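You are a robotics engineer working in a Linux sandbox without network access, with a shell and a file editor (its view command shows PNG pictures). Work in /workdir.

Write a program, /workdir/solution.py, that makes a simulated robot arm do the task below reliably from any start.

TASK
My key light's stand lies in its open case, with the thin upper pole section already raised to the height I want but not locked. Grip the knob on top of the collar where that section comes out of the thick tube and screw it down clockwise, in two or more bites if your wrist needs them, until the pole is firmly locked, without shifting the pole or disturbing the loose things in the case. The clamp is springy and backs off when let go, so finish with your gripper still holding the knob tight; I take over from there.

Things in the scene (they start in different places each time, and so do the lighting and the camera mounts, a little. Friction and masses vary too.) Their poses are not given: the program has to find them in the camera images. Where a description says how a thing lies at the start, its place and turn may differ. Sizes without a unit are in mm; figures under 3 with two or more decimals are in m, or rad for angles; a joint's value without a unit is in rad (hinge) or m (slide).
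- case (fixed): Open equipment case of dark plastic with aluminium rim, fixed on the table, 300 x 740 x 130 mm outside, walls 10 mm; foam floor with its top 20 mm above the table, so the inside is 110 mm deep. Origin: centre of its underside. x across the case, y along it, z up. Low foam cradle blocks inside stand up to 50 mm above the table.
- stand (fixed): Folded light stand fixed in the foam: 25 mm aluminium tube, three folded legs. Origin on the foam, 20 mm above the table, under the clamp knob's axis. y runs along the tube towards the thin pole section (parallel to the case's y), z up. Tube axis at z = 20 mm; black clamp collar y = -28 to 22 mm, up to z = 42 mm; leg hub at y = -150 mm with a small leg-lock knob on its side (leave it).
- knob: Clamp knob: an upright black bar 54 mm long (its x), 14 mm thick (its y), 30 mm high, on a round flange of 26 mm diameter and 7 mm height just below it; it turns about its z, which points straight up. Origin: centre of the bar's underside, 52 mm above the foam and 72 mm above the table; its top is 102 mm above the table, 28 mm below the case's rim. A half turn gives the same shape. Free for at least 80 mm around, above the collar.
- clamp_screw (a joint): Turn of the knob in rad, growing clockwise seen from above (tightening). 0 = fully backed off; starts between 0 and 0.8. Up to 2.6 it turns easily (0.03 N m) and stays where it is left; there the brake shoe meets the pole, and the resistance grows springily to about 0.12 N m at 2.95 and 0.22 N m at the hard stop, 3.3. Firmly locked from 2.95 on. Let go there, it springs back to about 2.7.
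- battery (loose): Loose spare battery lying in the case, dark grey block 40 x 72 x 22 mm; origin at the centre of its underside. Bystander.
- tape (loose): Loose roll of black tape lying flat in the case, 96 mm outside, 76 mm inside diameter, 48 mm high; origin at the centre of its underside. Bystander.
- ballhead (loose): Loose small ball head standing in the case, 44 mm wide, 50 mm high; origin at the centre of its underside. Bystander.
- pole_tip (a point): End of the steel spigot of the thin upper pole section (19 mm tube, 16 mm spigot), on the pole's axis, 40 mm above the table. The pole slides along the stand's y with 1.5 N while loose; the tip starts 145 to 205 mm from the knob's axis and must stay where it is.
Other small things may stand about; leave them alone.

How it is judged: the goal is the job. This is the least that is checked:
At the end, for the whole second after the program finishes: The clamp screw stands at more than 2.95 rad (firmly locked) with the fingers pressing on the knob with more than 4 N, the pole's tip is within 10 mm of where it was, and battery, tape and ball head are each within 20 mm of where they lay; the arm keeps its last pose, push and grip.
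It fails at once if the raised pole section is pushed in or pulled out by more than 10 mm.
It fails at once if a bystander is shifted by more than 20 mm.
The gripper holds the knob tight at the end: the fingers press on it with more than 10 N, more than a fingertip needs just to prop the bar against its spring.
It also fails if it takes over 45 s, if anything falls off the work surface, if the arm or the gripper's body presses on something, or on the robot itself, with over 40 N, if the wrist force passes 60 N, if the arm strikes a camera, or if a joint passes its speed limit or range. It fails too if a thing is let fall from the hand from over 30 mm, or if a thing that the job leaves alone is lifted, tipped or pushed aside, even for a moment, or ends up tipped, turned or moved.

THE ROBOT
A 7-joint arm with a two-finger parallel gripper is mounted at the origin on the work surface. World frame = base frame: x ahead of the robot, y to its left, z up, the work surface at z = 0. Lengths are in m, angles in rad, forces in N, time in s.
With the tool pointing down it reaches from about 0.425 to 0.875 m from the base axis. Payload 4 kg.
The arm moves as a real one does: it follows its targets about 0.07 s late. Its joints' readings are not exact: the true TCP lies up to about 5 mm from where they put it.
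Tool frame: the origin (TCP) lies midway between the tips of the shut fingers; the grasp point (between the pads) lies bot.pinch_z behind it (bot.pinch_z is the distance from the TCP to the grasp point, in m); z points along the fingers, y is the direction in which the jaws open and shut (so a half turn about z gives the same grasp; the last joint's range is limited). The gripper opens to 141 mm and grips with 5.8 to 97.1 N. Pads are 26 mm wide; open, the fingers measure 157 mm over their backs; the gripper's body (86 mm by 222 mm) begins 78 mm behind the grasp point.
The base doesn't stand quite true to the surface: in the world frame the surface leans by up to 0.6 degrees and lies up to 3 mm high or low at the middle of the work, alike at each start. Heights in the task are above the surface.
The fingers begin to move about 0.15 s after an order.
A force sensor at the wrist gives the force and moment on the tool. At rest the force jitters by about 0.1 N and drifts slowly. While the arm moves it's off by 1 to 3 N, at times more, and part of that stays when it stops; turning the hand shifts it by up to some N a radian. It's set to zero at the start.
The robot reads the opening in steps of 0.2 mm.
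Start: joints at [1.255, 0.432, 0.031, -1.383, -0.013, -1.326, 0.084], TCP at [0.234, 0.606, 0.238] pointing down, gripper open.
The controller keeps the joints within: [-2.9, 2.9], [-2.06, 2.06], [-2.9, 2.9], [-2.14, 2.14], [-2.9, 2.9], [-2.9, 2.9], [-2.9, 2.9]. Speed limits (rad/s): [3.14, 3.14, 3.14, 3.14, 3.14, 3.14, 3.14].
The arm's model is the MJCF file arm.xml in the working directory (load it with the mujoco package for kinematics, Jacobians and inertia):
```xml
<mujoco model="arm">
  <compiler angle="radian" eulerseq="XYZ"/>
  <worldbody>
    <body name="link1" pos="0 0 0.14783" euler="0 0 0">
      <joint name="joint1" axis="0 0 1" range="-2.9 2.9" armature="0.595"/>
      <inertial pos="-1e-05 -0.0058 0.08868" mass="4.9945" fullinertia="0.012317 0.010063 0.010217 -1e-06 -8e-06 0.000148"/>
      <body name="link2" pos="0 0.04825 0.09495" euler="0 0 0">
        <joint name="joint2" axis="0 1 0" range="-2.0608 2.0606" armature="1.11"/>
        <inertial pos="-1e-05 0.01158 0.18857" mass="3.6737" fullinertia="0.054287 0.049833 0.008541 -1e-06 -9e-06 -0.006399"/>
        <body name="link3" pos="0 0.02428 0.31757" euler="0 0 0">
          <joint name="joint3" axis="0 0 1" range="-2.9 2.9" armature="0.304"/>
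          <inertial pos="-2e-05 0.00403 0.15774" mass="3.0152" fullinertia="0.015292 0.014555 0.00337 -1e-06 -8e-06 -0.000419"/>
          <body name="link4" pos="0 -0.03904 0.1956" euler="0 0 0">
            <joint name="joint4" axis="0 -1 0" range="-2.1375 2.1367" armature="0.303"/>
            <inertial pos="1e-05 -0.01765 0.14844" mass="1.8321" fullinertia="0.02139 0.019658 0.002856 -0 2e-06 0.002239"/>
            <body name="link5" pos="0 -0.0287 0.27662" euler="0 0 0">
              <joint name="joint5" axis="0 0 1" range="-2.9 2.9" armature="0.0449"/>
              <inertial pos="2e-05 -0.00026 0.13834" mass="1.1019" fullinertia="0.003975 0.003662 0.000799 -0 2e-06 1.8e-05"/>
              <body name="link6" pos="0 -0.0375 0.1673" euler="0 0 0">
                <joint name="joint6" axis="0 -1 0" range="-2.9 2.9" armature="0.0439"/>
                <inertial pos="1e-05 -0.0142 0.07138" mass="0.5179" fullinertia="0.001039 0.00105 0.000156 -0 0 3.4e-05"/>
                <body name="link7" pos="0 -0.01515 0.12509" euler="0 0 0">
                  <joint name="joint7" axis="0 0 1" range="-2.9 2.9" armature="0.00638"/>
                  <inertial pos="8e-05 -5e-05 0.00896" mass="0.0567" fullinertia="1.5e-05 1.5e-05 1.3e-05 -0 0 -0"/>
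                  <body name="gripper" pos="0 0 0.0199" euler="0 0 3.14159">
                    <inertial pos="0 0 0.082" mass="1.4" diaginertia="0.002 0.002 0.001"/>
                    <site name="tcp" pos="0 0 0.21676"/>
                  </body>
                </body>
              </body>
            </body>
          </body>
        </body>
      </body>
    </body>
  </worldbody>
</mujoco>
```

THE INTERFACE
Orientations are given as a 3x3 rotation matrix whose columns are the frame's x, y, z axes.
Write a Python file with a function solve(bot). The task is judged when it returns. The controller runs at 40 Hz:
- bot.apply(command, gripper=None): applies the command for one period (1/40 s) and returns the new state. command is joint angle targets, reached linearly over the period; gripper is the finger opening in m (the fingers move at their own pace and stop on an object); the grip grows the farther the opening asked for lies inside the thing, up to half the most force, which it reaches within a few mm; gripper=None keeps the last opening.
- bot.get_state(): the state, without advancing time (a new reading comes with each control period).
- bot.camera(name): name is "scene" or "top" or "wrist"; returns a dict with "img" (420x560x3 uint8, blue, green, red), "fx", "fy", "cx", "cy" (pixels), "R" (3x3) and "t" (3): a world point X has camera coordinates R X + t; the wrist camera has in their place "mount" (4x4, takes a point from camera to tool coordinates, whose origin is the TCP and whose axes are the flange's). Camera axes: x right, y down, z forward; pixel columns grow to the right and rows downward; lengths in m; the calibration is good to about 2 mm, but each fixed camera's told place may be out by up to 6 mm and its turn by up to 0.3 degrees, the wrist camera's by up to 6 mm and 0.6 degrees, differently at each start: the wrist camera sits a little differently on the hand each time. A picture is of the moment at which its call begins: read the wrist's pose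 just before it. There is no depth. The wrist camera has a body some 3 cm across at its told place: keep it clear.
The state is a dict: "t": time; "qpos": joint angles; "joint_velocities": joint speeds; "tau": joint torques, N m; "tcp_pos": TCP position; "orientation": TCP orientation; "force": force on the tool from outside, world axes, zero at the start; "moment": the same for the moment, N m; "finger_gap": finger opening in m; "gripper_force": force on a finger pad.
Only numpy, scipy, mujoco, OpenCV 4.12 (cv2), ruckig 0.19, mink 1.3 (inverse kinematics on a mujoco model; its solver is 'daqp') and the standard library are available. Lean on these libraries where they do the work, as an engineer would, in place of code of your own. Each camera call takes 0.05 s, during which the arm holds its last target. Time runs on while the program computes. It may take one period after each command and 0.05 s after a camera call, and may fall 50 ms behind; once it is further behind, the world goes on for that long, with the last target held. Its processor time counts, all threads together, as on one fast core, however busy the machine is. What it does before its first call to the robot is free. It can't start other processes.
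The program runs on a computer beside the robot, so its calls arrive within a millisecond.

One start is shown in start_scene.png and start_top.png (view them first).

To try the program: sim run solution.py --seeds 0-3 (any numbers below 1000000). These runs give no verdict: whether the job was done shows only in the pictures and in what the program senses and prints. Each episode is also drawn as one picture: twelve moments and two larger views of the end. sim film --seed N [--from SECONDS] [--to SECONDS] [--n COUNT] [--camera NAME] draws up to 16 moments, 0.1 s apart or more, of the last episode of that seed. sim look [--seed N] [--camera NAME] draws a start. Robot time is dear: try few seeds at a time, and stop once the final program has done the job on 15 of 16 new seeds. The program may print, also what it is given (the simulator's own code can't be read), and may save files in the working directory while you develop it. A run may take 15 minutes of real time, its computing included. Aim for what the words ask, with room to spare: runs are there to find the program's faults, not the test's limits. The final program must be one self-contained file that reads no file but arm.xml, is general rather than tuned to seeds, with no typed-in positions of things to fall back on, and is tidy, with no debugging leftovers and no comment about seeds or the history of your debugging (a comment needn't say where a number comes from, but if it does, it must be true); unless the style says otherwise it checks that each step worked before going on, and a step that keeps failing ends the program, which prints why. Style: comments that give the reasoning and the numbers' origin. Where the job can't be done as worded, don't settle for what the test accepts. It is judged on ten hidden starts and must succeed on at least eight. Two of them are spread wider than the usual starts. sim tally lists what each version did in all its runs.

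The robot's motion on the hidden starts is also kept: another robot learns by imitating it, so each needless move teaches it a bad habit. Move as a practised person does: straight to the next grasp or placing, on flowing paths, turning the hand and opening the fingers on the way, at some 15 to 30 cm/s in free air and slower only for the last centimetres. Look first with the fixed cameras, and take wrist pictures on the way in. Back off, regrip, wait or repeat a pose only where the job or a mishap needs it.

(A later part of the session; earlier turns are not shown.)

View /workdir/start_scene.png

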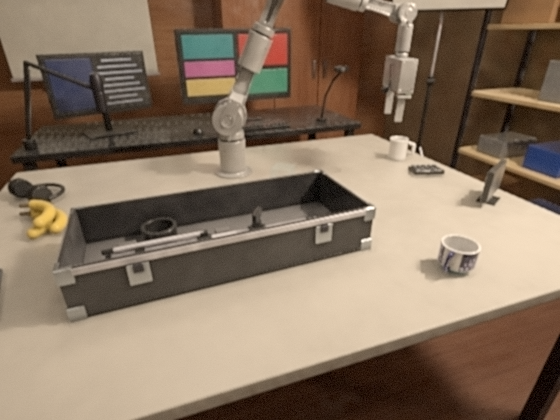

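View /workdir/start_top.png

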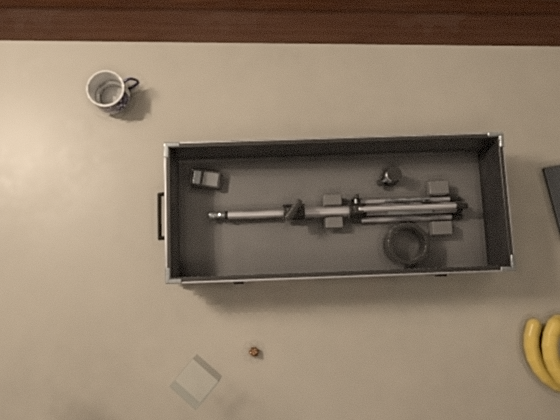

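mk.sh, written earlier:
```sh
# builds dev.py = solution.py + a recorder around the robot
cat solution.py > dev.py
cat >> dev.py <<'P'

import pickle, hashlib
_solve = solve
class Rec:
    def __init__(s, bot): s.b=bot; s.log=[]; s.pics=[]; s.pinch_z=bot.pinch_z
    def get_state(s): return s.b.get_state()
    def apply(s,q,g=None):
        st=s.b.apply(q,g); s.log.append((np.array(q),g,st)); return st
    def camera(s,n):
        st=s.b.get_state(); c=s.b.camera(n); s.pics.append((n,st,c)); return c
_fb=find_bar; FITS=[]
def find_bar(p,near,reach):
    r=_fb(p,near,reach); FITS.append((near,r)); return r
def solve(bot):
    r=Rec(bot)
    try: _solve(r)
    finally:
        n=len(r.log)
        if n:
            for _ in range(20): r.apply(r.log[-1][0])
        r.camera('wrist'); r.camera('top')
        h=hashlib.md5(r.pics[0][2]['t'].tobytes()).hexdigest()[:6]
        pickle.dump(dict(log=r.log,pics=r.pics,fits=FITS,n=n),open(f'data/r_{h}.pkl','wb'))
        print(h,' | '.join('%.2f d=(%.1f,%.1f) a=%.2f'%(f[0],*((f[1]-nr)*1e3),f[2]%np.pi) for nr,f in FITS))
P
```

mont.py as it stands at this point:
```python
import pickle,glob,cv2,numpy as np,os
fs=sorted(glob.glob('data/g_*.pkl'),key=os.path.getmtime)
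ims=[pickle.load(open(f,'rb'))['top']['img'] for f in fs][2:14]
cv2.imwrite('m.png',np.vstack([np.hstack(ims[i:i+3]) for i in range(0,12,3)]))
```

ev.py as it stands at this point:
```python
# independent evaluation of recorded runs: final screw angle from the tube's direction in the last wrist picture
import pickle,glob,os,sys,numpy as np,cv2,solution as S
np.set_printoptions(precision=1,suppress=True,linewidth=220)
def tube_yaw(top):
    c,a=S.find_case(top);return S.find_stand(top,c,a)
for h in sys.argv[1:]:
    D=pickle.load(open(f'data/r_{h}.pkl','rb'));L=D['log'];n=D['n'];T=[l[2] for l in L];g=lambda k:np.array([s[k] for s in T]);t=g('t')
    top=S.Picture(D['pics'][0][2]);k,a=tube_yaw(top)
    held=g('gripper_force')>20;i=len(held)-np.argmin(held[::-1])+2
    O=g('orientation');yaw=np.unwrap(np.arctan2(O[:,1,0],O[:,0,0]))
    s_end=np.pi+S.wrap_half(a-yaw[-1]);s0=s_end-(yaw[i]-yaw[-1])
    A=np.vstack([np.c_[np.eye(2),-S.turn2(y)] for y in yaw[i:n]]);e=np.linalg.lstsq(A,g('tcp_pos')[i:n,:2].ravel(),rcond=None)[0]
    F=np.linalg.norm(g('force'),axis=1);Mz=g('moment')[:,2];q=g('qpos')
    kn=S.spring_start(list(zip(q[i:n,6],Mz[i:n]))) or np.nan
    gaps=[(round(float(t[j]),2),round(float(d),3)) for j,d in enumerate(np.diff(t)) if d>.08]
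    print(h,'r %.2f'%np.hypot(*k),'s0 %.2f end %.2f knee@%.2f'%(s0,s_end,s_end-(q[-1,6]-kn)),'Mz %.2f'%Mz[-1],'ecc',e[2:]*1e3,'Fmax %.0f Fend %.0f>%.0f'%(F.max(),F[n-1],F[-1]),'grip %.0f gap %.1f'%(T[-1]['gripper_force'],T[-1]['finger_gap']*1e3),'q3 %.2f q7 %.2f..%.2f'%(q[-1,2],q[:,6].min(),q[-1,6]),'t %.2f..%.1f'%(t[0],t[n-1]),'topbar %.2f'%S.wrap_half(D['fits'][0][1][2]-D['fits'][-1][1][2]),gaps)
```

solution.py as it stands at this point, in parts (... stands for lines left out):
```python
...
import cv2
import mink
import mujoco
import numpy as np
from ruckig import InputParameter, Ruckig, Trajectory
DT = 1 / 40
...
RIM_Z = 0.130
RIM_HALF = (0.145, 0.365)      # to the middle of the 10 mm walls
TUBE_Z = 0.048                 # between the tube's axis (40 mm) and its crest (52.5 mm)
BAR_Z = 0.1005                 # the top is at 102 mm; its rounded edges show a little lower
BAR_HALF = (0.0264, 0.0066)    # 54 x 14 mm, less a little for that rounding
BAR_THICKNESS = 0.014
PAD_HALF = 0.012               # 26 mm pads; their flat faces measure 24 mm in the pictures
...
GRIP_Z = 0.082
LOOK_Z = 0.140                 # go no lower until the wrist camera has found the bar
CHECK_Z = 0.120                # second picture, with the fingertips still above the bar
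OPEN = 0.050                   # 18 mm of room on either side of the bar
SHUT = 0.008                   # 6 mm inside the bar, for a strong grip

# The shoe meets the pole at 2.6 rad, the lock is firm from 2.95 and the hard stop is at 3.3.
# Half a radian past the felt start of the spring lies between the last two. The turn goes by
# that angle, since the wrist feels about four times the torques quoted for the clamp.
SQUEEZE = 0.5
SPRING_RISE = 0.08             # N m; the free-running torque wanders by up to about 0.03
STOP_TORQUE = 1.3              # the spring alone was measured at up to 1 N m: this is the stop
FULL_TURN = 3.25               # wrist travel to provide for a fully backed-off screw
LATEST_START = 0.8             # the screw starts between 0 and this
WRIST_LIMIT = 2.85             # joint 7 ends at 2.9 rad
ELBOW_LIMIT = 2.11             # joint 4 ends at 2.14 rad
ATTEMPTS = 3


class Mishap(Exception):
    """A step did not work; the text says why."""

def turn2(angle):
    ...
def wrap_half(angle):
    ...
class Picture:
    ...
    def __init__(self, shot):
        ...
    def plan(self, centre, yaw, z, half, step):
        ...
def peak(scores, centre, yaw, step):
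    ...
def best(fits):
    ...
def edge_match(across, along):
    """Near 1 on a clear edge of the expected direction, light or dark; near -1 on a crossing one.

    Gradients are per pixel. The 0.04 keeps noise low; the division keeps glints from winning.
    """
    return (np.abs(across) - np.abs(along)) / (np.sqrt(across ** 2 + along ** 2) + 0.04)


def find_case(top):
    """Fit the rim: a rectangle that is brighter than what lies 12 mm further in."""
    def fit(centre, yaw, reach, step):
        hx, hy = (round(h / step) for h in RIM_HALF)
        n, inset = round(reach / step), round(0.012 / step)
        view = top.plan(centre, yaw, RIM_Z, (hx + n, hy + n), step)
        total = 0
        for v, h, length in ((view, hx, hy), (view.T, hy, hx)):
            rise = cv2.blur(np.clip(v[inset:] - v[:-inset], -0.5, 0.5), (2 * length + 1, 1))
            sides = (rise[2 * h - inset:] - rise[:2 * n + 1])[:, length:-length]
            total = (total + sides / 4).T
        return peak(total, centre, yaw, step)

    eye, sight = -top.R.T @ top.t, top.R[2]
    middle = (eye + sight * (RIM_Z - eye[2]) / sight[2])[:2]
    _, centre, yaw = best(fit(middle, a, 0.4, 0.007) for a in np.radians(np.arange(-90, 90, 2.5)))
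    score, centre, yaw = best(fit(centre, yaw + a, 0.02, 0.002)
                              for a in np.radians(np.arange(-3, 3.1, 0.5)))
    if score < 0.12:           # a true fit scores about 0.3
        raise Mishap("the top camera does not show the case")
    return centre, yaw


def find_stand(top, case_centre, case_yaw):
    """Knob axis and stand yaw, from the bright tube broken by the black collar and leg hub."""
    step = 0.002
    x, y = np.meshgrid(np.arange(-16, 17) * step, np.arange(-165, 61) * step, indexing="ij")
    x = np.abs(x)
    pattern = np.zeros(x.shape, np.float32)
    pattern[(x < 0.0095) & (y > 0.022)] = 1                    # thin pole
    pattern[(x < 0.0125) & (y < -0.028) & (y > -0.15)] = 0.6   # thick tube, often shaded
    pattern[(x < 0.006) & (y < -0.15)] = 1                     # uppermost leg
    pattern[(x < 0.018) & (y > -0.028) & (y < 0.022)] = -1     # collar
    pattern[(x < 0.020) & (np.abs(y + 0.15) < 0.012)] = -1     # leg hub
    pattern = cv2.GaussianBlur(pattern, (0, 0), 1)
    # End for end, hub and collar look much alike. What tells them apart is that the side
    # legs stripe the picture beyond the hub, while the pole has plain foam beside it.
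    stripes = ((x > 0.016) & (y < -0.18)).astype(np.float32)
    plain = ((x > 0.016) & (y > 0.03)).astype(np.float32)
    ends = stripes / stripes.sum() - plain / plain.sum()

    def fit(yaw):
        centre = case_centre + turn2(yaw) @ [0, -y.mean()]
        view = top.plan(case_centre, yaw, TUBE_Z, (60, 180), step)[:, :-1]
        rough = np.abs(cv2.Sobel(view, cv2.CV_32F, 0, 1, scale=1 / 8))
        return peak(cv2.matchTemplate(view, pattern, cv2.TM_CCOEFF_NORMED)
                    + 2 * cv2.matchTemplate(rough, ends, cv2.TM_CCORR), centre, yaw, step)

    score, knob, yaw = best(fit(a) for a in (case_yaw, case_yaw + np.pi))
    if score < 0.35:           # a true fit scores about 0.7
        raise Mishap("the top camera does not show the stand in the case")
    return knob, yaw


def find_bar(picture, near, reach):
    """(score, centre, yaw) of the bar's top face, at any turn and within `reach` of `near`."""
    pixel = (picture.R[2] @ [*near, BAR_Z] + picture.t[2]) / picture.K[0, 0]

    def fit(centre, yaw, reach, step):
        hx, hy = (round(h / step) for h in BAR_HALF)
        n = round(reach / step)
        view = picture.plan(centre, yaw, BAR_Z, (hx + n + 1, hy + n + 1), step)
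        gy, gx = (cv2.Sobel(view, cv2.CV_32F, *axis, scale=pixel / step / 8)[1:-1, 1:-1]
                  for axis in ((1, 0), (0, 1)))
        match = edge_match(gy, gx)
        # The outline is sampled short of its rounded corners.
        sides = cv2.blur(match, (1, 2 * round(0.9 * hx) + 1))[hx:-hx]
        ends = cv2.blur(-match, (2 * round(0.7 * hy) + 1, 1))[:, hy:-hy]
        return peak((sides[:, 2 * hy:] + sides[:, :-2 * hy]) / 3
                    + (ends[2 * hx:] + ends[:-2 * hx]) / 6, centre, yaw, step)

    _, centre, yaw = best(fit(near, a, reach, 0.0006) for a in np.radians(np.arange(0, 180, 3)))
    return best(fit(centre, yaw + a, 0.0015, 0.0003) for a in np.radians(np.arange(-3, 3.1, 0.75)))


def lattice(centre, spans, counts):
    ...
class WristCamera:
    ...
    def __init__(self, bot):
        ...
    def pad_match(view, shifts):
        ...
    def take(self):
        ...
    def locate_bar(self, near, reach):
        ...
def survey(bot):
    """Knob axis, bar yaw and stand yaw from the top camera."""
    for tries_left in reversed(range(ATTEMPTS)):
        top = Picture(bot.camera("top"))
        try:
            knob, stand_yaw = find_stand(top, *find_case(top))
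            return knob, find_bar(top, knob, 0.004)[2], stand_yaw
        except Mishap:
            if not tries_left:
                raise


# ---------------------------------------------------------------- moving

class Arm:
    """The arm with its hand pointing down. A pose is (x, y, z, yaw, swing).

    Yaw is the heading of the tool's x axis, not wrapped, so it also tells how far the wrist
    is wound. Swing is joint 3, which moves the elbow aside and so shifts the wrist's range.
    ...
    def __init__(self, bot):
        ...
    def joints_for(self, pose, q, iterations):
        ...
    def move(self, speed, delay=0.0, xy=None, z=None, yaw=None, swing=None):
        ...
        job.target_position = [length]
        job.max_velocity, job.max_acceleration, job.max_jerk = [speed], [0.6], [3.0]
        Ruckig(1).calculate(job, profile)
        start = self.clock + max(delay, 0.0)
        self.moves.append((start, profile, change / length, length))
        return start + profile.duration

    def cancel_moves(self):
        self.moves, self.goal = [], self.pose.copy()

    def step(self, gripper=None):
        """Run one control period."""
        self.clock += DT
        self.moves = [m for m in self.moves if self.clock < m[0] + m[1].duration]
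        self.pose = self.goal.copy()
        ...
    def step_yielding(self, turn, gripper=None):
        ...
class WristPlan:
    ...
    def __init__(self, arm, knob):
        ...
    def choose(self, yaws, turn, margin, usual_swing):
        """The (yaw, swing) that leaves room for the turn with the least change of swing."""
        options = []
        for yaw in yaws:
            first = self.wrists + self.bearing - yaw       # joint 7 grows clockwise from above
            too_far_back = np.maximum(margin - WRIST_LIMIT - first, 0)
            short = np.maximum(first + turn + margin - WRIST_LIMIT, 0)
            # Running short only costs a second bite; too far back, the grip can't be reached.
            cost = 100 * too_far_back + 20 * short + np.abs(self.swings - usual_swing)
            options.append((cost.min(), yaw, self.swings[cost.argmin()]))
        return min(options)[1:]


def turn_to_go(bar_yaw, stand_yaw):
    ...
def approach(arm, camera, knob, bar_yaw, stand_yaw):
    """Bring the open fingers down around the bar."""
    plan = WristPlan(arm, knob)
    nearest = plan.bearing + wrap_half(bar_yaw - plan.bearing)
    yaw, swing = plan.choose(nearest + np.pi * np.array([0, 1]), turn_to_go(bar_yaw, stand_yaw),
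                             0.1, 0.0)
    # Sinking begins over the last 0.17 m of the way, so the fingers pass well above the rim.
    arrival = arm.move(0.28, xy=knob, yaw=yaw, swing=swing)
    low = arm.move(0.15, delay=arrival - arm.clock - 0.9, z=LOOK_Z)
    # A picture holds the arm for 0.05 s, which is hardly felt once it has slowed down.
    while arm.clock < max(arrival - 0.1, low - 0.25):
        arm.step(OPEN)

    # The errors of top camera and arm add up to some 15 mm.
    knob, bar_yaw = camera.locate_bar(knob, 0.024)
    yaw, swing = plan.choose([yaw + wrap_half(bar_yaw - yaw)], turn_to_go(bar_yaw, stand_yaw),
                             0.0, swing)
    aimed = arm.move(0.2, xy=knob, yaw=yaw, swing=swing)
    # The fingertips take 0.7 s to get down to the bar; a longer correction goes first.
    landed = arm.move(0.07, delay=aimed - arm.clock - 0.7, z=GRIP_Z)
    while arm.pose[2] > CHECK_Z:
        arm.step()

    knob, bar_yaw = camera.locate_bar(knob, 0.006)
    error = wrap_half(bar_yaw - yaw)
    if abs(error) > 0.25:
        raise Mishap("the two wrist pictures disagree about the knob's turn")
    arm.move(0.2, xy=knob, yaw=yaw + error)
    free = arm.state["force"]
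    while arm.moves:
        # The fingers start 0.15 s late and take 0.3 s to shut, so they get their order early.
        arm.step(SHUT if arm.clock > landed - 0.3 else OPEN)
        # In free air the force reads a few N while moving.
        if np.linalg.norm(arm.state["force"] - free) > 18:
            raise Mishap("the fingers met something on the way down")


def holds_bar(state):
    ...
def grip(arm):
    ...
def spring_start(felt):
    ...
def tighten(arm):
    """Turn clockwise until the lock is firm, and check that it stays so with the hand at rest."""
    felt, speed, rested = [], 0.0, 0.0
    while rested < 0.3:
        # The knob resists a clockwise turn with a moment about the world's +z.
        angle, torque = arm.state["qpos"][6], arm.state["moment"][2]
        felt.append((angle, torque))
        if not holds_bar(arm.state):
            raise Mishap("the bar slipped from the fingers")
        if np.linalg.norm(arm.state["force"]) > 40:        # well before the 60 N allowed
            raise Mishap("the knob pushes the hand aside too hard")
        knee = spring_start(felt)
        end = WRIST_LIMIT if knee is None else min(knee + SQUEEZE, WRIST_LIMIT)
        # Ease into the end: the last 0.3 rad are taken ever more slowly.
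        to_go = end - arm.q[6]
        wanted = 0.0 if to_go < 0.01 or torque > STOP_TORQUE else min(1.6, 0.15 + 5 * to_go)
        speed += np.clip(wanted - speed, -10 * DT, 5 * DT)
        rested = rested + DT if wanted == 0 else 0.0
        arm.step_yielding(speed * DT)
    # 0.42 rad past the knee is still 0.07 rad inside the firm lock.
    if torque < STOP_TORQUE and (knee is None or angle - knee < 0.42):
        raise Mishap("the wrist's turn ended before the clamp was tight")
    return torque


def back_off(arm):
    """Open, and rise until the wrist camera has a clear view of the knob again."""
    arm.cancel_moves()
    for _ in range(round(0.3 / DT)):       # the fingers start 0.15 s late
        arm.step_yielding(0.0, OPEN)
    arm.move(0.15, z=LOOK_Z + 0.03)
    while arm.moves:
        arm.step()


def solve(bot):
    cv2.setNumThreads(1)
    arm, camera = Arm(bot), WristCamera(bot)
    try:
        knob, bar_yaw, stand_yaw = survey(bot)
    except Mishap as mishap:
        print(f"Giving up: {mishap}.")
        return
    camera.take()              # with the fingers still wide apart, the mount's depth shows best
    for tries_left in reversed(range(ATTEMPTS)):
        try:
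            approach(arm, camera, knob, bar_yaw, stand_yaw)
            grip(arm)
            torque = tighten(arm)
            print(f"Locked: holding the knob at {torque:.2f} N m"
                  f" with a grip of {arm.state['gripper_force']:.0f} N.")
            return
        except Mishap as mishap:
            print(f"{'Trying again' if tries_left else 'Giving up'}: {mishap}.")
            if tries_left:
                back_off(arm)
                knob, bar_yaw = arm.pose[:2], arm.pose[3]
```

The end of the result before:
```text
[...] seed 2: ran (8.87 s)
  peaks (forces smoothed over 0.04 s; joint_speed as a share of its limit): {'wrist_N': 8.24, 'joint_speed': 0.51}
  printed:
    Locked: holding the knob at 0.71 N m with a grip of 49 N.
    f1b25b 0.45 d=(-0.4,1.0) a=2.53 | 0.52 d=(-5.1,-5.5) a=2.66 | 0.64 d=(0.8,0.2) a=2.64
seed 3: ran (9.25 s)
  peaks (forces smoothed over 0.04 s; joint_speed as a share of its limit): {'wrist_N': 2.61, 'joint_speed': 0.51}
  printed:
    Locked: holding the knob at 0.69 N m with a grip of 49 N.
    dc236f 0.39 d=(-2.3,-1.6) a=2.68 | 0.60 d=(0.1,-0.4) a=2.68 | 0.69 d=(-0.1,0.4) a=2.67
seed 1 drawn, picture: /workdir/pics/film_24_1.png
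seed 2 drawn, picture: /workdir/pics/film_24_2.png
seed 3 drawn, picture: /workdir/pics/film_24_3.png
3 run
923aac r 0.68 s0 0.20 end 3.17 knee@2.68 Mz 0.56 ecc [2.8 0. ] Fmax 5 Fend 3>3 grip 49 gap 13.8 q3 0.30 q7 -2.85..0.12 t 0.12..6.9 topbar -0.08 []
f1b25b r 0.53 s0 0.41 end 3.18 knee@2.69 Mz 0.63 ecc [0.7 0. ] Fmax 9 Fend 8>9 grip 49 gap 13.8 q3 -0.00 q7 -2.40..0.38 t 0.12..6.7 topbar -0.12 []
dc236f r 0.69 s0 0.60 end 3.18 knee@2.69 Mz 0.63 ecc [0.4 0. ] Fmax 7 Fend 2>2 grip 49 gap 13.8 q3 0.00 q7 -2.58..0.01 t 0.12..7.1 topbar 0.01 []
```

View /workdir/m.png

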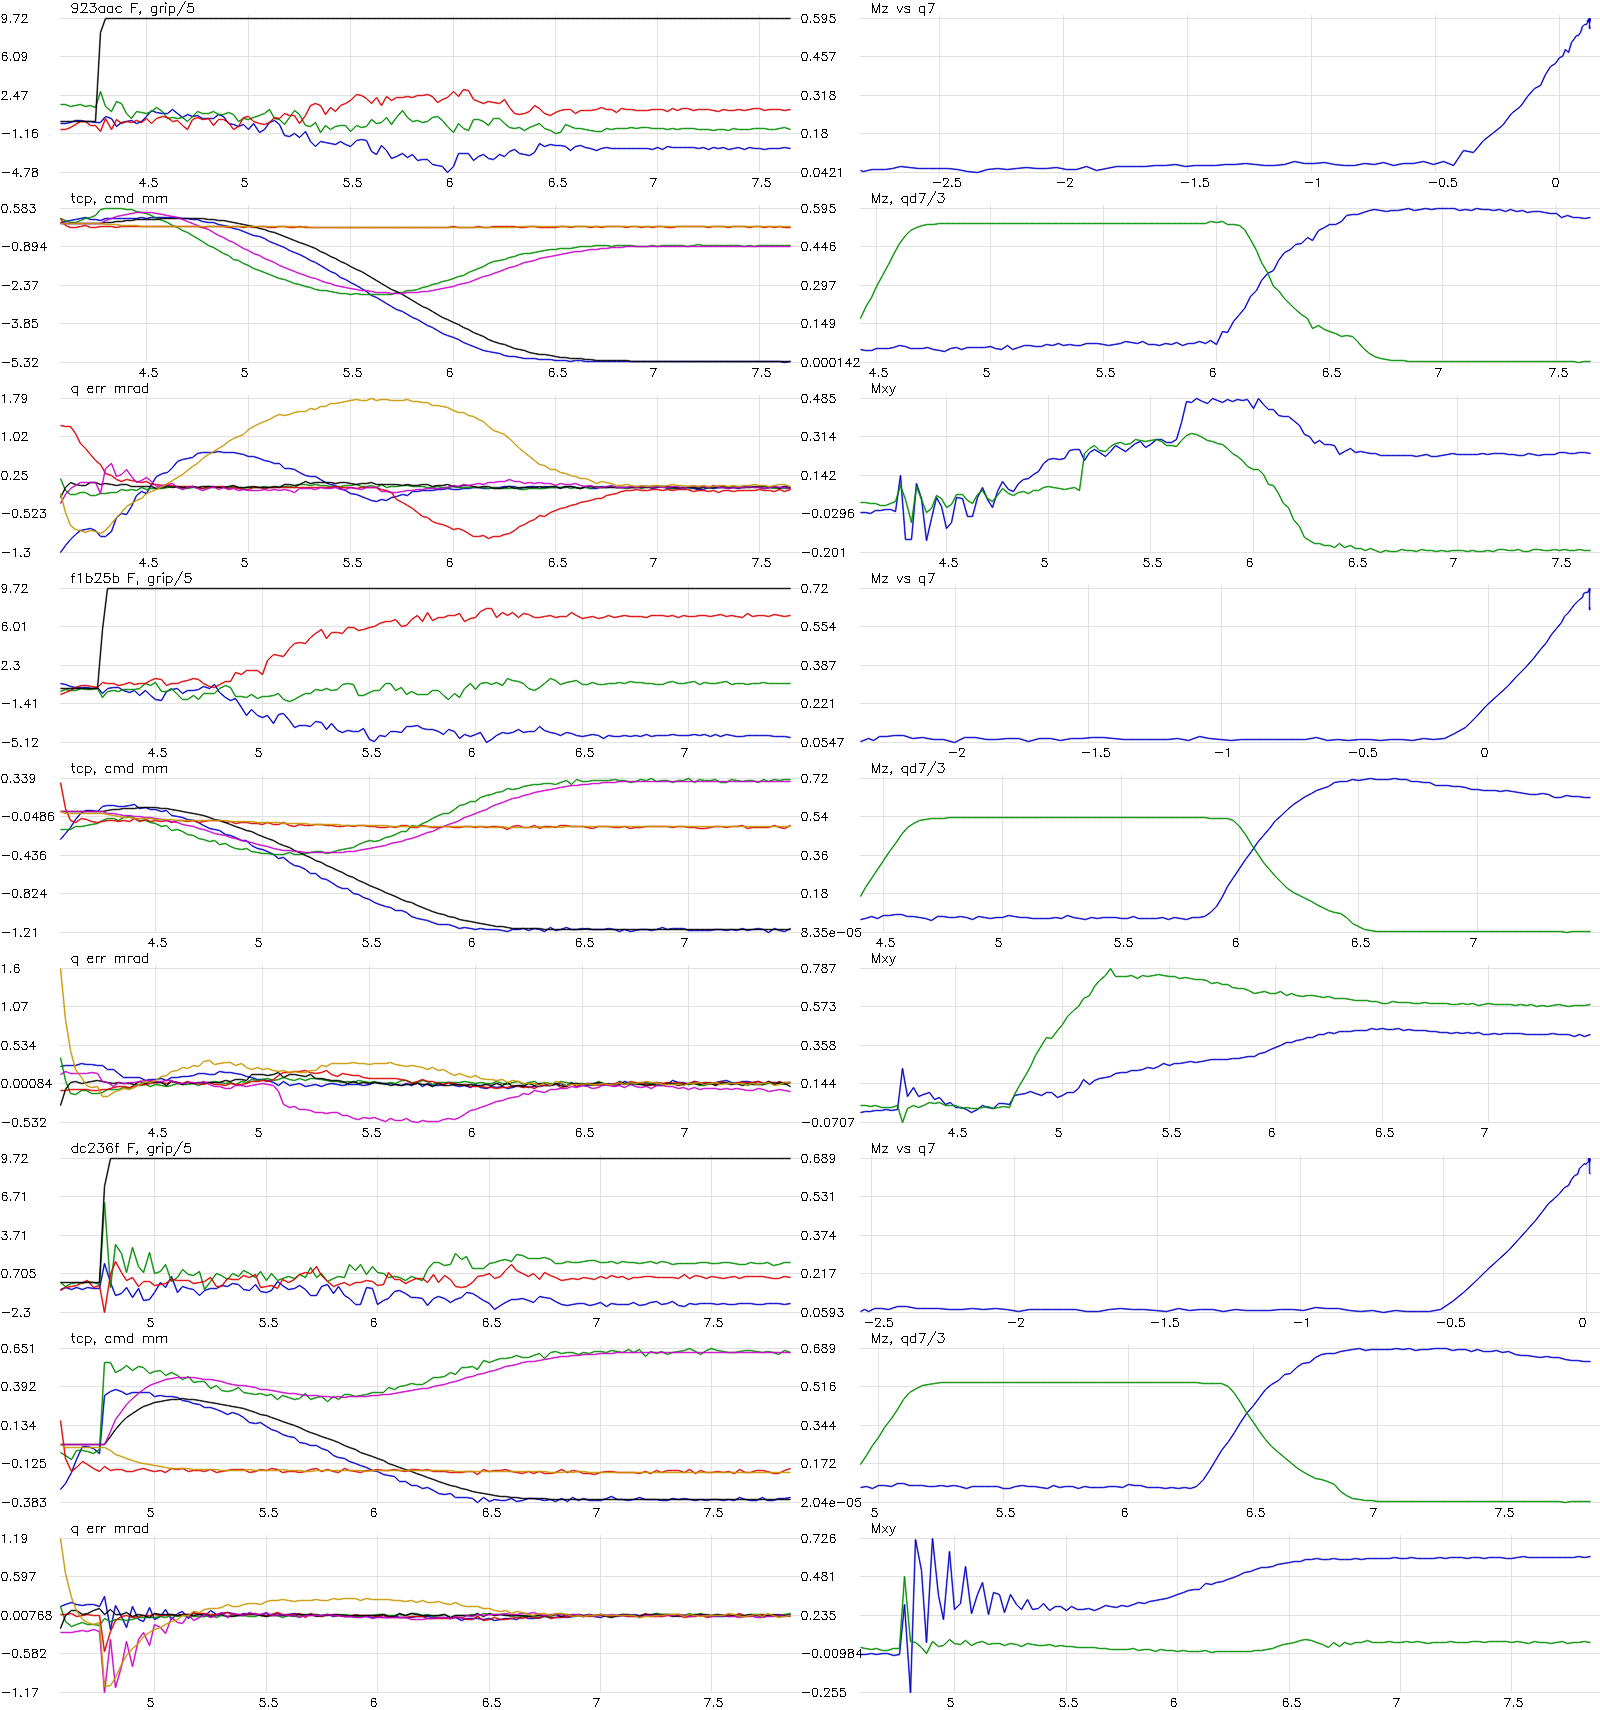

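```bash
cd /workdir; python - <<'E'
s=open('solution.py').read()
s=s.replace('''            total = (total + sides / 4).T''','''            # Saturating each side keeps one strong line, like the table's edge, from winning.
            total = (total + np.tanh(sides / 0.25) / 4).T''')
s=s.replace('''            sides = (rise[2 * h - inset:] - rise[:2 * n + 1])[:, length:-length]
''','''            rise = np.tanh(rise[:, length:-length] / 0.25)
''').replace('''            # Saturating each side keeps one strong line, like the table's edge, from winning.
            total = (total + np.tanh(sides / 0.25) / 4).T''','''            total = (total + (rise[2 * h - inset:] - rise[:2 * n + 1]) / 4).T''').replace('''            rise = np.tanh(rise[:, length''','''            # Saturating each side keeps one strong line, like the table's edge, from winning.
            rise = np.tanh(rise[:, length''')
s=s.replace('''    def cancel_moves(self):
        self.moves, self.goal = [], self.pose.copy()
''','''    def stop_here(self):
        """Drop all moves; the next one starts from where the hand now is."""
        self.pose[:3] = self.state["tcp_pos"]
        self.moves, self.goal = [], self.pose.copy()
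''')
s=s.replace('''    arm.cancel_moves()
    for _ in range(round(0.3 / DT)):       # the fingers start 0.15 s late
        arm.step_yielding(0.0, OPEN)
''','''    for _ in range(round(0.3 / DT)):       # the fingers start 0.15 s late
        arm.step_yielding(0.0, OPEN)
    arm.stop_here()
''')
s=s.replace("felt, speed, rested = [], 0.0, 0.0","felt, speed, rested, at_stop = [], 0.0, 0.0, False")
s=s.replace("        knee = spring_start(felt)\n","        knee = spring_start(felt)\n        at_stop = at_stop or (knee is not None and torque > STOP_TORQUE)\n")
s=s.replace("to_go < 0.01 or torque > STOP_TORQUE else","at_stop or to_go < 0.01 else")
s=s.replace("if torque < STOP_TORQUE and (knee","if not at_stop and (knee")
s=s.replace("since the wrist feels about four times the torques quoted for the clamp.","since the spring measures some four times as stiff as its quoted torques say.")
s=s.replace("last 0.17 m","last 0.16 m")
open('solution.py','w').write(s)
E
mkdir -p looks; for s in $(seq 100 159); do p=$(sim look --seed $s --camera top | sed 's/picture: //'); mv $p looks/$s.png; done
cat > offl2.py <<'E'
import pickle,glob,os,time,numpy as np,cv2,solution as S
np.set_printoptions(precision=3,suppress=True,linewidth=200)
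G=[pickle.load(open(f,'rb'))['top'] for f in glob.glob('data/g_*.pkl')]
cam=dict(G[0]);U,_,V=np.linalg.svd(sum(g['R'] for g in G));cam['R']=U@V;cam['t']=np.mean([g['t'] for g in G],0)
ob=S.best;log=[]
def best(f):
    f=list(f);log.append(f);return ob(f)
S.best=best
def margin(f):
    b=ob(f);return round(b[0],2),round(max(x[0] for x in f if abs(S.wrap_half(x[2]-b[2]))>.3),2)
z=[];R=[]
for f in sorted(glob.glob('looks/*.png')):
    cam['img']=cv2.imread(f);log.clear();top=S.Picture(cam)
    c,a=S.find_case(top);k,a=S.find_stand(top,c,a);s,kb,b=S.find_bar(top,k,.004)
    st=sorted(x[0] for x in log[2])[::-1]
    R.append([*k,a,*margin(log[0]),ob(log[1])[0],*st,*margin(log[3]),S.wrap_half(a-b),*(S.turn2(-a)@(kb-k)*1e3)])
    top.log=cam['img'];v=cv2.convertScaleAbs(top.plan(k,a,.1005,(80,80),.0006),alpha=1.6)
    P=((np.array([[1,1],[1,-1],[-1,-1],[-1,1]])*[.027,.007])@S.turn2(b-a).T+S.turn2(-a)@(kb-k))/.0006+80
    cv2.polylines(v,[P[:,::-1].round().astype(np.int32)],True,(0,255,0));cv2.putText(v,f[6:9],(2,12),0,.4,(0,0,255));z.append(v)
R=np.array(R);print('x y yaw case case2 casefine stand flip bar bar2 slant dx dy');print(R.min(0));print(R.max(0));print(np.median(R,0));print('r',np.sort(np.hypot(R[:,0],R[:,1]))[[0,1,-2,-1]])
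cv2.imwrite('m2.png',np.vstack([np.hstack(z[i:i+10]) for i in range(0,60,10)]))
E
python offl2.py
```

View /workdir/m2.png

```text
x y yaw case case2 casefine stand flip bar bar2 slant dx dy
[ 0.408 -0.132 -0.654  0.51   0.38   0.549  0.621  0.266  0.31   0.2   -0.113 -4.641 -7.711]
[0.695 0.205 0.794 0.91  0.47  0.886 0.924 0.478 0.56  0.48  0.846 3.078 5.493]
[ 0.568  0.024  0.031  0.72   0.41   0.748  0.801  0.386  0.43   0.31   0.371 -0.64  -1.737]
r [0.427 0.44  0.673 0.696]
```

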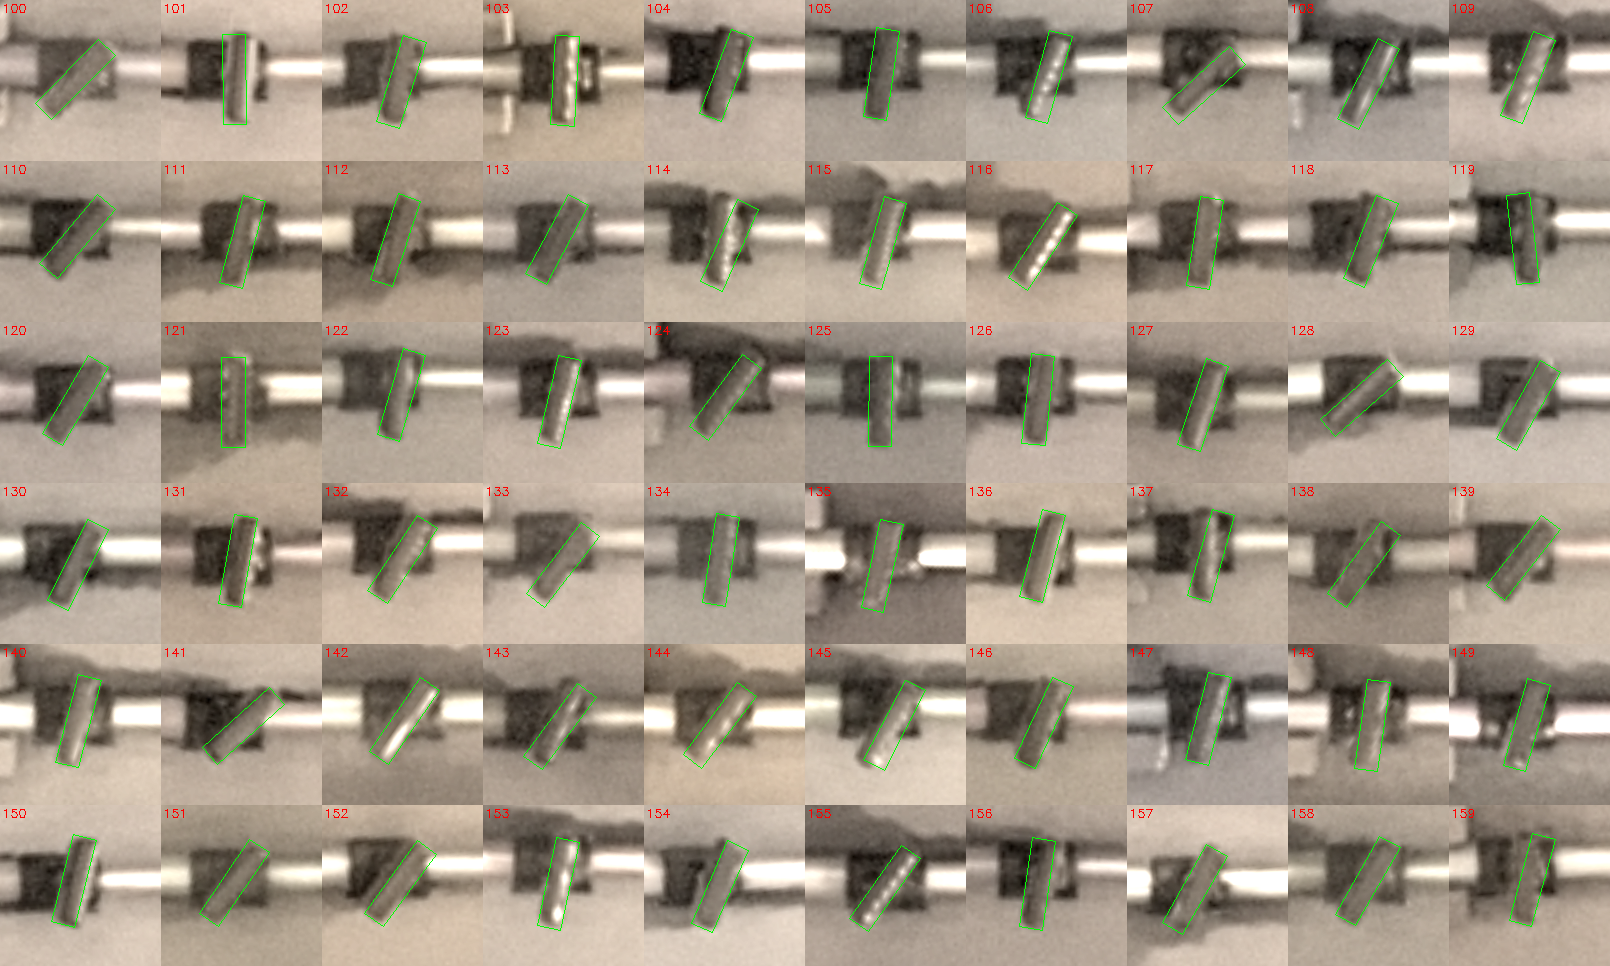

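```bash
cd /workdir; python - <<'E'
s=open('solution.py').read()
s=s.replace('''def find_case(top):
    """Fit the rim: a rectangle that is brighter than what lies 12 mm further in."""''','''def case_candidates(top):
    """Likely (centre, yaw) of the case, best first, each at a clearly different turn.

    The rim is sought as a rectangle that is brighter than what lies 12 mm further in.
    """''')
a=s.index("    _, centre, yaw = best(fit(middle");b=s.index("def find_stand")
s=s[:a]+'''    coarse = [fit(middle, a, 0.4, 0.007) for a in np.radians(np.arange(-90, 90, 2.5))]
    while coarse:
        _, centre, yaw = best(coarse)
        yield best(fit(centre, yaw + a, 0.02, 0.002) for a in np.radians(np.arange(-3, 3.1, 0.5)))[1:]
        coarse = [other for other in coarse if abs(wrap_half(other[2] - yaw)) > 0.12]


'''+s[b:]
s=s.replace('"""Knob axis and stand yaw, from the bright tube broken by the black collar and leg hub."""','"""(score, knob axis, yaw) of the stand: a bright tube broken by black collar and leg hub."""')
a=s.index("    score, knob, yaw = best(fit(a) for");b=s.index("def find_bar")
s=s[:a]+"    return best(fit(a) for a in (case_yaw, case_yaw + np.pi))\n\n\n"+s[b:]
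a=s.index("    for tries_left in reversed(range(ATTEMPTS)):\n        top =");b=s.index("# ---------------------------------------------------------------- moving")
s=s[:a]+'''    top = Picture(bot.camera("top"))
    for centre, yaw in case_candidates(top):
        score, knob, stand_yaw = find_stand(top, centre, yaw)
        if score > 0.52:       # true fits score 0.6 to 0.9, end-for-end ones below 0.5
            return knob, find_bar(top, knob, 0.004)[2], stand_yaw
    raise Mishap("the top camera shows no case with the stand in it")


'''+s[b:]
s=s.replace("ELBOW_LIMIT = 2.11             # joint 4 ends at 2.14 rad","ELBOW_LIMIT = 2.07             # joint 4 ends at 2.14 rad; the rest is for correcting the aim")
open('solution.py','w').write(s)
e=open('ev.py').read().replace("c,a=S.find_case(top);return S.find_stand(top,c,a)","return next(f for f in (S.find_stand(top,*c) for c in S.case_candidates(top)) if f[0]>.52)[1:]");open('ev.py','w').write(e)
E
cat > offl3.py <<'E'
import pickle,glob,numpy as np,cv2,solution as S,itertools
G=[pickle.load(open(f,'rb'))['top'] for f in glob.glob('data/g_*.pkl')]
cam=dict(G[0]);U,_,V=np.linalg.svd(sum(g['R'] for g in G));cam['R']=U@V;cam['t']=np.mean([g['t'] for g in G],0)
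class B:
    def camera(s,n):return s.c
b=B();bad=0;n=0;wrong=[];rng=np.random.default_rng(0)
for f in sorted(glob.glob('looks/*.png')):
    im=cv2.imread(f);b.c=dict(cam,img=im);k0,b0,a0=S.survey(b)
    top=S.Picture(b.c);wrong.append(max(S.find_stand(top,*c)[0] for c in itertools.islice(S.case_candidates(top),1,8)))
    for name,c in (('R',dict(cam,img=im[:,:-90])),('L',dict(cam,img=im[:,90:],cx=cam['cx']-90)),('T',dict(cam,img=im[80:],cy=cam['cy']-80)),('B',dict(cam,img=im[:-110])),('dim',dict(cam,img=np.clip(im*.45+rng.normal(0,2,im.shape),0,255).astype(np.uint8))),('bright',dict(cam,img=cv2.convertScaleAbs(im,alpha=1.5)))):
        b.c=c;n+=1
        try: k,bb,a=S.survey(b);ok=np.linalg.norm(k-k0)<.008 and abs(a-a0)<.05;msg=(k-k0,a-a0)
        except S.Mishap as e: ok=False;msg=e
        if not ok: bad+=1;print(f,name,msg)
print(bad,n,np.sort(wrong)[-8:])
E
python offl3.py
cat > kin.py <<'E'
import numpy as np,solution as S,mujoco,itertools
m=mujoco.MjModel.from_xml_path('arm.xml');d=mujoco.MjData(m)
class Bot:
    def __init__(s): s.q=np.array([1.2537,.4325,.0343,-1.3834,-.0132,-1.3236,.0857]);s.Q=[];s.E=[]
    def get_state(s):
        d.qpos[:]=s.q;mujoco.mj_kinematics(m,d);return dict(qpos=s.q.copy(),tcp_pos=d.site_xpos[0].copy(),orientation=d.site_xmat[0].reshape(3,3).copy(),force=np.zeros(3))
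    def apply(s,q,g=None): s.q=np.array(q);s.Q.append(s.q);st=s.get_state();s.E.append(np.linalg.norm(st['tcp_pos']-s.arm.pose[:3]));return st
class Cam:
    def locate_bar(s,n,r): return s.k,s.b
rng=np.random.default_rng(1);R=[]
for i in range(400):
    r=rng.uniform(.41,.82) if i%2 else rng.uniform(.41,.5);az=rng.uniform(-.6,.6);a=rng.uniform(-.9,.9);s0=rng.uniform(0,.8)
    c=Cam();c.k=r*np.array([np.cos(az),np.sin(az)]);c.b=a-s0;b=Bot();b.arm=S.Arm(b)
    try:S.approach(b.arm,c,c.k+rng.uniform(-.013,.013,2),c.b+rng.normal(0,.1),a)
    except S.Mishap as e: print(r,e);continue
    Q=np.array(b.Q);R.append([r,max(b.E)*1e3,np.abs(np.diff(Q,axis=0)).max()*40,Q[:,3].min(),Q[-1,2],Q[:,6].min(),Q[-1,6]+3.19-s0,len(Q)/40])
R=np.array(R);np.set_printoptions(precision=2,suppress=True);print('r err speed q4 swing q7min q7end T');print(R.min(0),R.max(0),sep='\n')
print(R[(R[:,1]>1)|(R[:,6]>2.85)]);print(np.percentile(abs(R[R[:,0]>.47,4]),[50,75,90,100]))
E
python kin.py
```

```text
looks/109.png T (array([-0.00378932, -0.00179802]), np.float64(-0.06108652381980151))
looks/143.png B (array([0.00532326, 0.00086728]), np.float64(-0.05235987755982985))
looks/155.png B (array([0.00216159, 0.00114978]), np.float64(-0.052359877559829904))
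looks/155.png dim (array([0.00216159, 0.00114978]), np.float64(-0.052359877559829904))
4 360 [0.65093195 0.65468729 0.66612089 0.67062825 0.68517685 0.70220351
 0.74266464 0.74766529]
r err speed q4 swing q7min q7end T
[ 0.41  0.    0.36 -2.1  -1.2  -2.88 -0.39  3.15]
[ 0.82  0.    2.12 -1.38  0.9   0.09  2.88  5.75]
[[ 0.41  0.    0.96 -1.96 -1.2  -0.22  2.88  4.17]]
[0.  0.1 0.5 1.1]
```

```bash
cd /workdir; python - <<'E'
s=open('solution.py').read()
s=s.replace("    return best(fit(a) for a in (case_yaw, case_yaw + np.pi))\n","    yaw = best(fit(a) for a in (case_yaw, case_yaw + np.pi))[2]\n    return best(fit(yaw + a) for a in np.radians(np.arange(-3, 4)))\n")
s=s.replace("add up to some 15 mm.\n    knob, bar_yaw = camera.locate_bar(knob, 0.024)","were seen to add up to 20 mm.\n    knob, bar_yaw = camera.locate_bar(knob, 0.030)")
open('solution.py','w').write(s)
E
python offl3.py | tail -4; sh mk.sh; sim run dev.py --seeds 4-9 | tee out.txt | grep -v drawn; python ev.py $(grep -oE '^    [0-9a-f]{6} ' out.txt)
cp dev.py dev2.py; sed -i 's/return FULL_TURN - (slant.*/return 0.3 if len(FITS)<3 else 3.25/; s/cost = 100 \* too_far_back/cost = (yaw - min(yaws)) + 100 * too_far_back/' dev2.py; sim run dev2.py --seeds 2 | tee out2.txt; python ev.py f1b25b
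```

```text
0 360 [0.85008699 0.8533268  0.85475206 0.85918647 0.86420846 0.88635713
 0.8994025  0.90011156]
seed 4: ran (9.26 s, 0.16 s of it while the program computed)
  peaks (forces smoothed over 0.04 s; joint_speed as a share of its limit): {'wrist_N': 2.39, 'joint_speed': 0.51}
  printed:
    Locked: holding the knob at 0.60 N m with a grip of 49 N.
    414685 0.35 d=(0.2,-1.3) a=2.16 | 0.62 d=(5.6,-4.2) a=2.15 | 0.56 d=(-0.4,0.1) a=2.16
seed 5: ran (9.71 s, 0.13 s of it while the program computed)
  peaks (forces smoothed over 0.04 s; joint_speed as a share of its limit): {'wrist_N': 4.09, 'joint_speed': 0.51}
  printed:
    Locked: holding the knob at 0.65 N m with a grip of 49 N.
    c47699 0.44 d=(0.9,0.8) a=2.28 | 0.57 d=(3.5,-5.9) a=2.53 | 0.63 d=(0.3,-0.1) a=2.49
seed 6: ran (9.9 s, 0.15 s of it while the program computed)
  peaks (forces smoothed over 0.04 s; joint_speed as a share of its limit): {'wrist_N': 2.47, 'joint_speed': 0.51}
  printed:
    Locked: holding the knob at 0.65 N m with a grip of 49 N.
    93bff3 0.30 d=(0.7,2.8) a=2.55 | 0.64 d=(3.2,-5.8) a=2.85 | 0.63 d=(-0.2,0.4) a=2.85
seed 7: ran (9.56 s, 0.13 s of it while the program computed)
  peaks (forces smoothed over 0.04 s; joint_speed as a share of its limit): {'wrist_N': 5.15, 'joint_speed': 0.51}
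  printed:
    Locked: holding the knob at 0.50 N m with a grip of 49 N.
    00793b 0.50 d=(-0.7,0.8) a=0.16 | 0.59 d=(7.9,-1.5) a=0.38 | 0.66 d=(-1.9,-0.1) a=0.34
seed 8: ran (9.52 s)
  peaks (forces smoothed over 0.04 s; joint_speed as a share of its limit): {'wrist_N': 2.06, 'joint_speed': 0.51}
  printed:
    Locked: holding the knob at 0.70 N m with a grip of 49 N.
    1286ab 0.46 d=(-2.8,-3.5) a=2.46 | 0.63 d=(-0.5,-2.5) a=2.54 | 0.66 d=(0.0,0.0) a=2.51
seed 9: ran (9.02 s, 0.07 s of it while the program computed)
  peaks (forces smoothed over 0.04 s; joint_speed as a share of its limit): {'wrist_N': 3.03, 'joint_speed': 0.51}
  printed:
    Locked: holding the knob at 0.71 N m with a grip of 49 N.
    4c649e 0.51 d=(2.5,-1.3) a=3.01 | 0.56 d=(-5.0,-7.3) a=3.01 | 0.60 d=(0.3,-0.0) a=2.98
6 run
414685 r 0.63 s0 0.73 end 3.18 knee@2.69 Mz 0.57 ecc [-0.2  0. ] Fmax 5 Fend 1>1 grip 49 gap 13.8 q3 -0.00 q7 -2.07..0.38 t 0.28..7.1 topbar 0.00 []
c47699 r 0.61 s0 0.27 end 3.20 knee@2.70 Mz 0.60 ecc [0.9 0. ] Fmax 4 Fend 3>3 grip 49 gap 13.8 q3 0.00 q7 -2.43..0.52 t 0.26..7.6 topbar -0.21 []
93bff3 r 0.62 s0 0.09 end 3.18 knee@2.69 Mz 0.61 ecc [0.1 0. ] Fmax 9 Fend 1>1 grip 49 gap 13.8 q3 0.10 q7 -2.82..0.27 t 0.28..7.8 topbar -0.30 []
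00793b r 0.65 s0 0.22 end 3.20 knee@2.71 Mz 0.45 ecc [1.4 0. ] Fmax 9 Fend 3>3 grip 49 gap 13.8 q3 0.70 q7 -2.85..0.20 t 0.26..7.4 topbar -0.18 []
1286ab r 0.55 s0 0.42 end 3.18 knee@2.69 Mz 0.67 ecc [-0.1 -0. ] Fmax 4 Fend 1>1 grip 49 gap 13.8 q3 0.00 q7 -2.66..0.13 t 0.12..7.4 topbar -0.05 []
4c649e r 0.66 s0 0.66 end 3.17 knee@2.68 Mz 0.68 ecc [-0.5 -0. ] Fmax 11 Fend 2>2 grip 49 gap 13.8 q3 0.20 q7 -2.73..-0.17 t 0.20..6.9 topbar 0.03 []
seed 2: ran (14.82 s)
  peaks (forces smoothed over 0.04 s; joint_speed as a share of its limit): {'wrist_N': 6.18, 'joint_speed': 0.64}
  printed:
    Trying again: the wrist's turn ended before the clamp was tight.
    Locked: holding the knob at 0.72 N m with a grip of 49 N.
    f1b25b 0.45 d=(0.9,1.2) a=2.51 | 0.58 d=(-4.6,-6.7) a=2.63 | 0.61 d=(-1.2,0.3) a=2.60 | 0.62 d=(0.9,-0.9) a=0.52 | 0.69 d=(0.3,0.1) a=0.54
seed 2 drawn, picture: /workdir/pics/film_31_2.png
1 run
f1b25b r 0.53 s0 2.52 end 3.19 knee@2.70 Mz 0.66 ecc [0.6 0. ] Fmax 12 Fend 3>3 grip 49 gap 13.8 q3 -0.50 q7 -0.53..0.14 t 0.12..12.7 topbar -1.17 []
```

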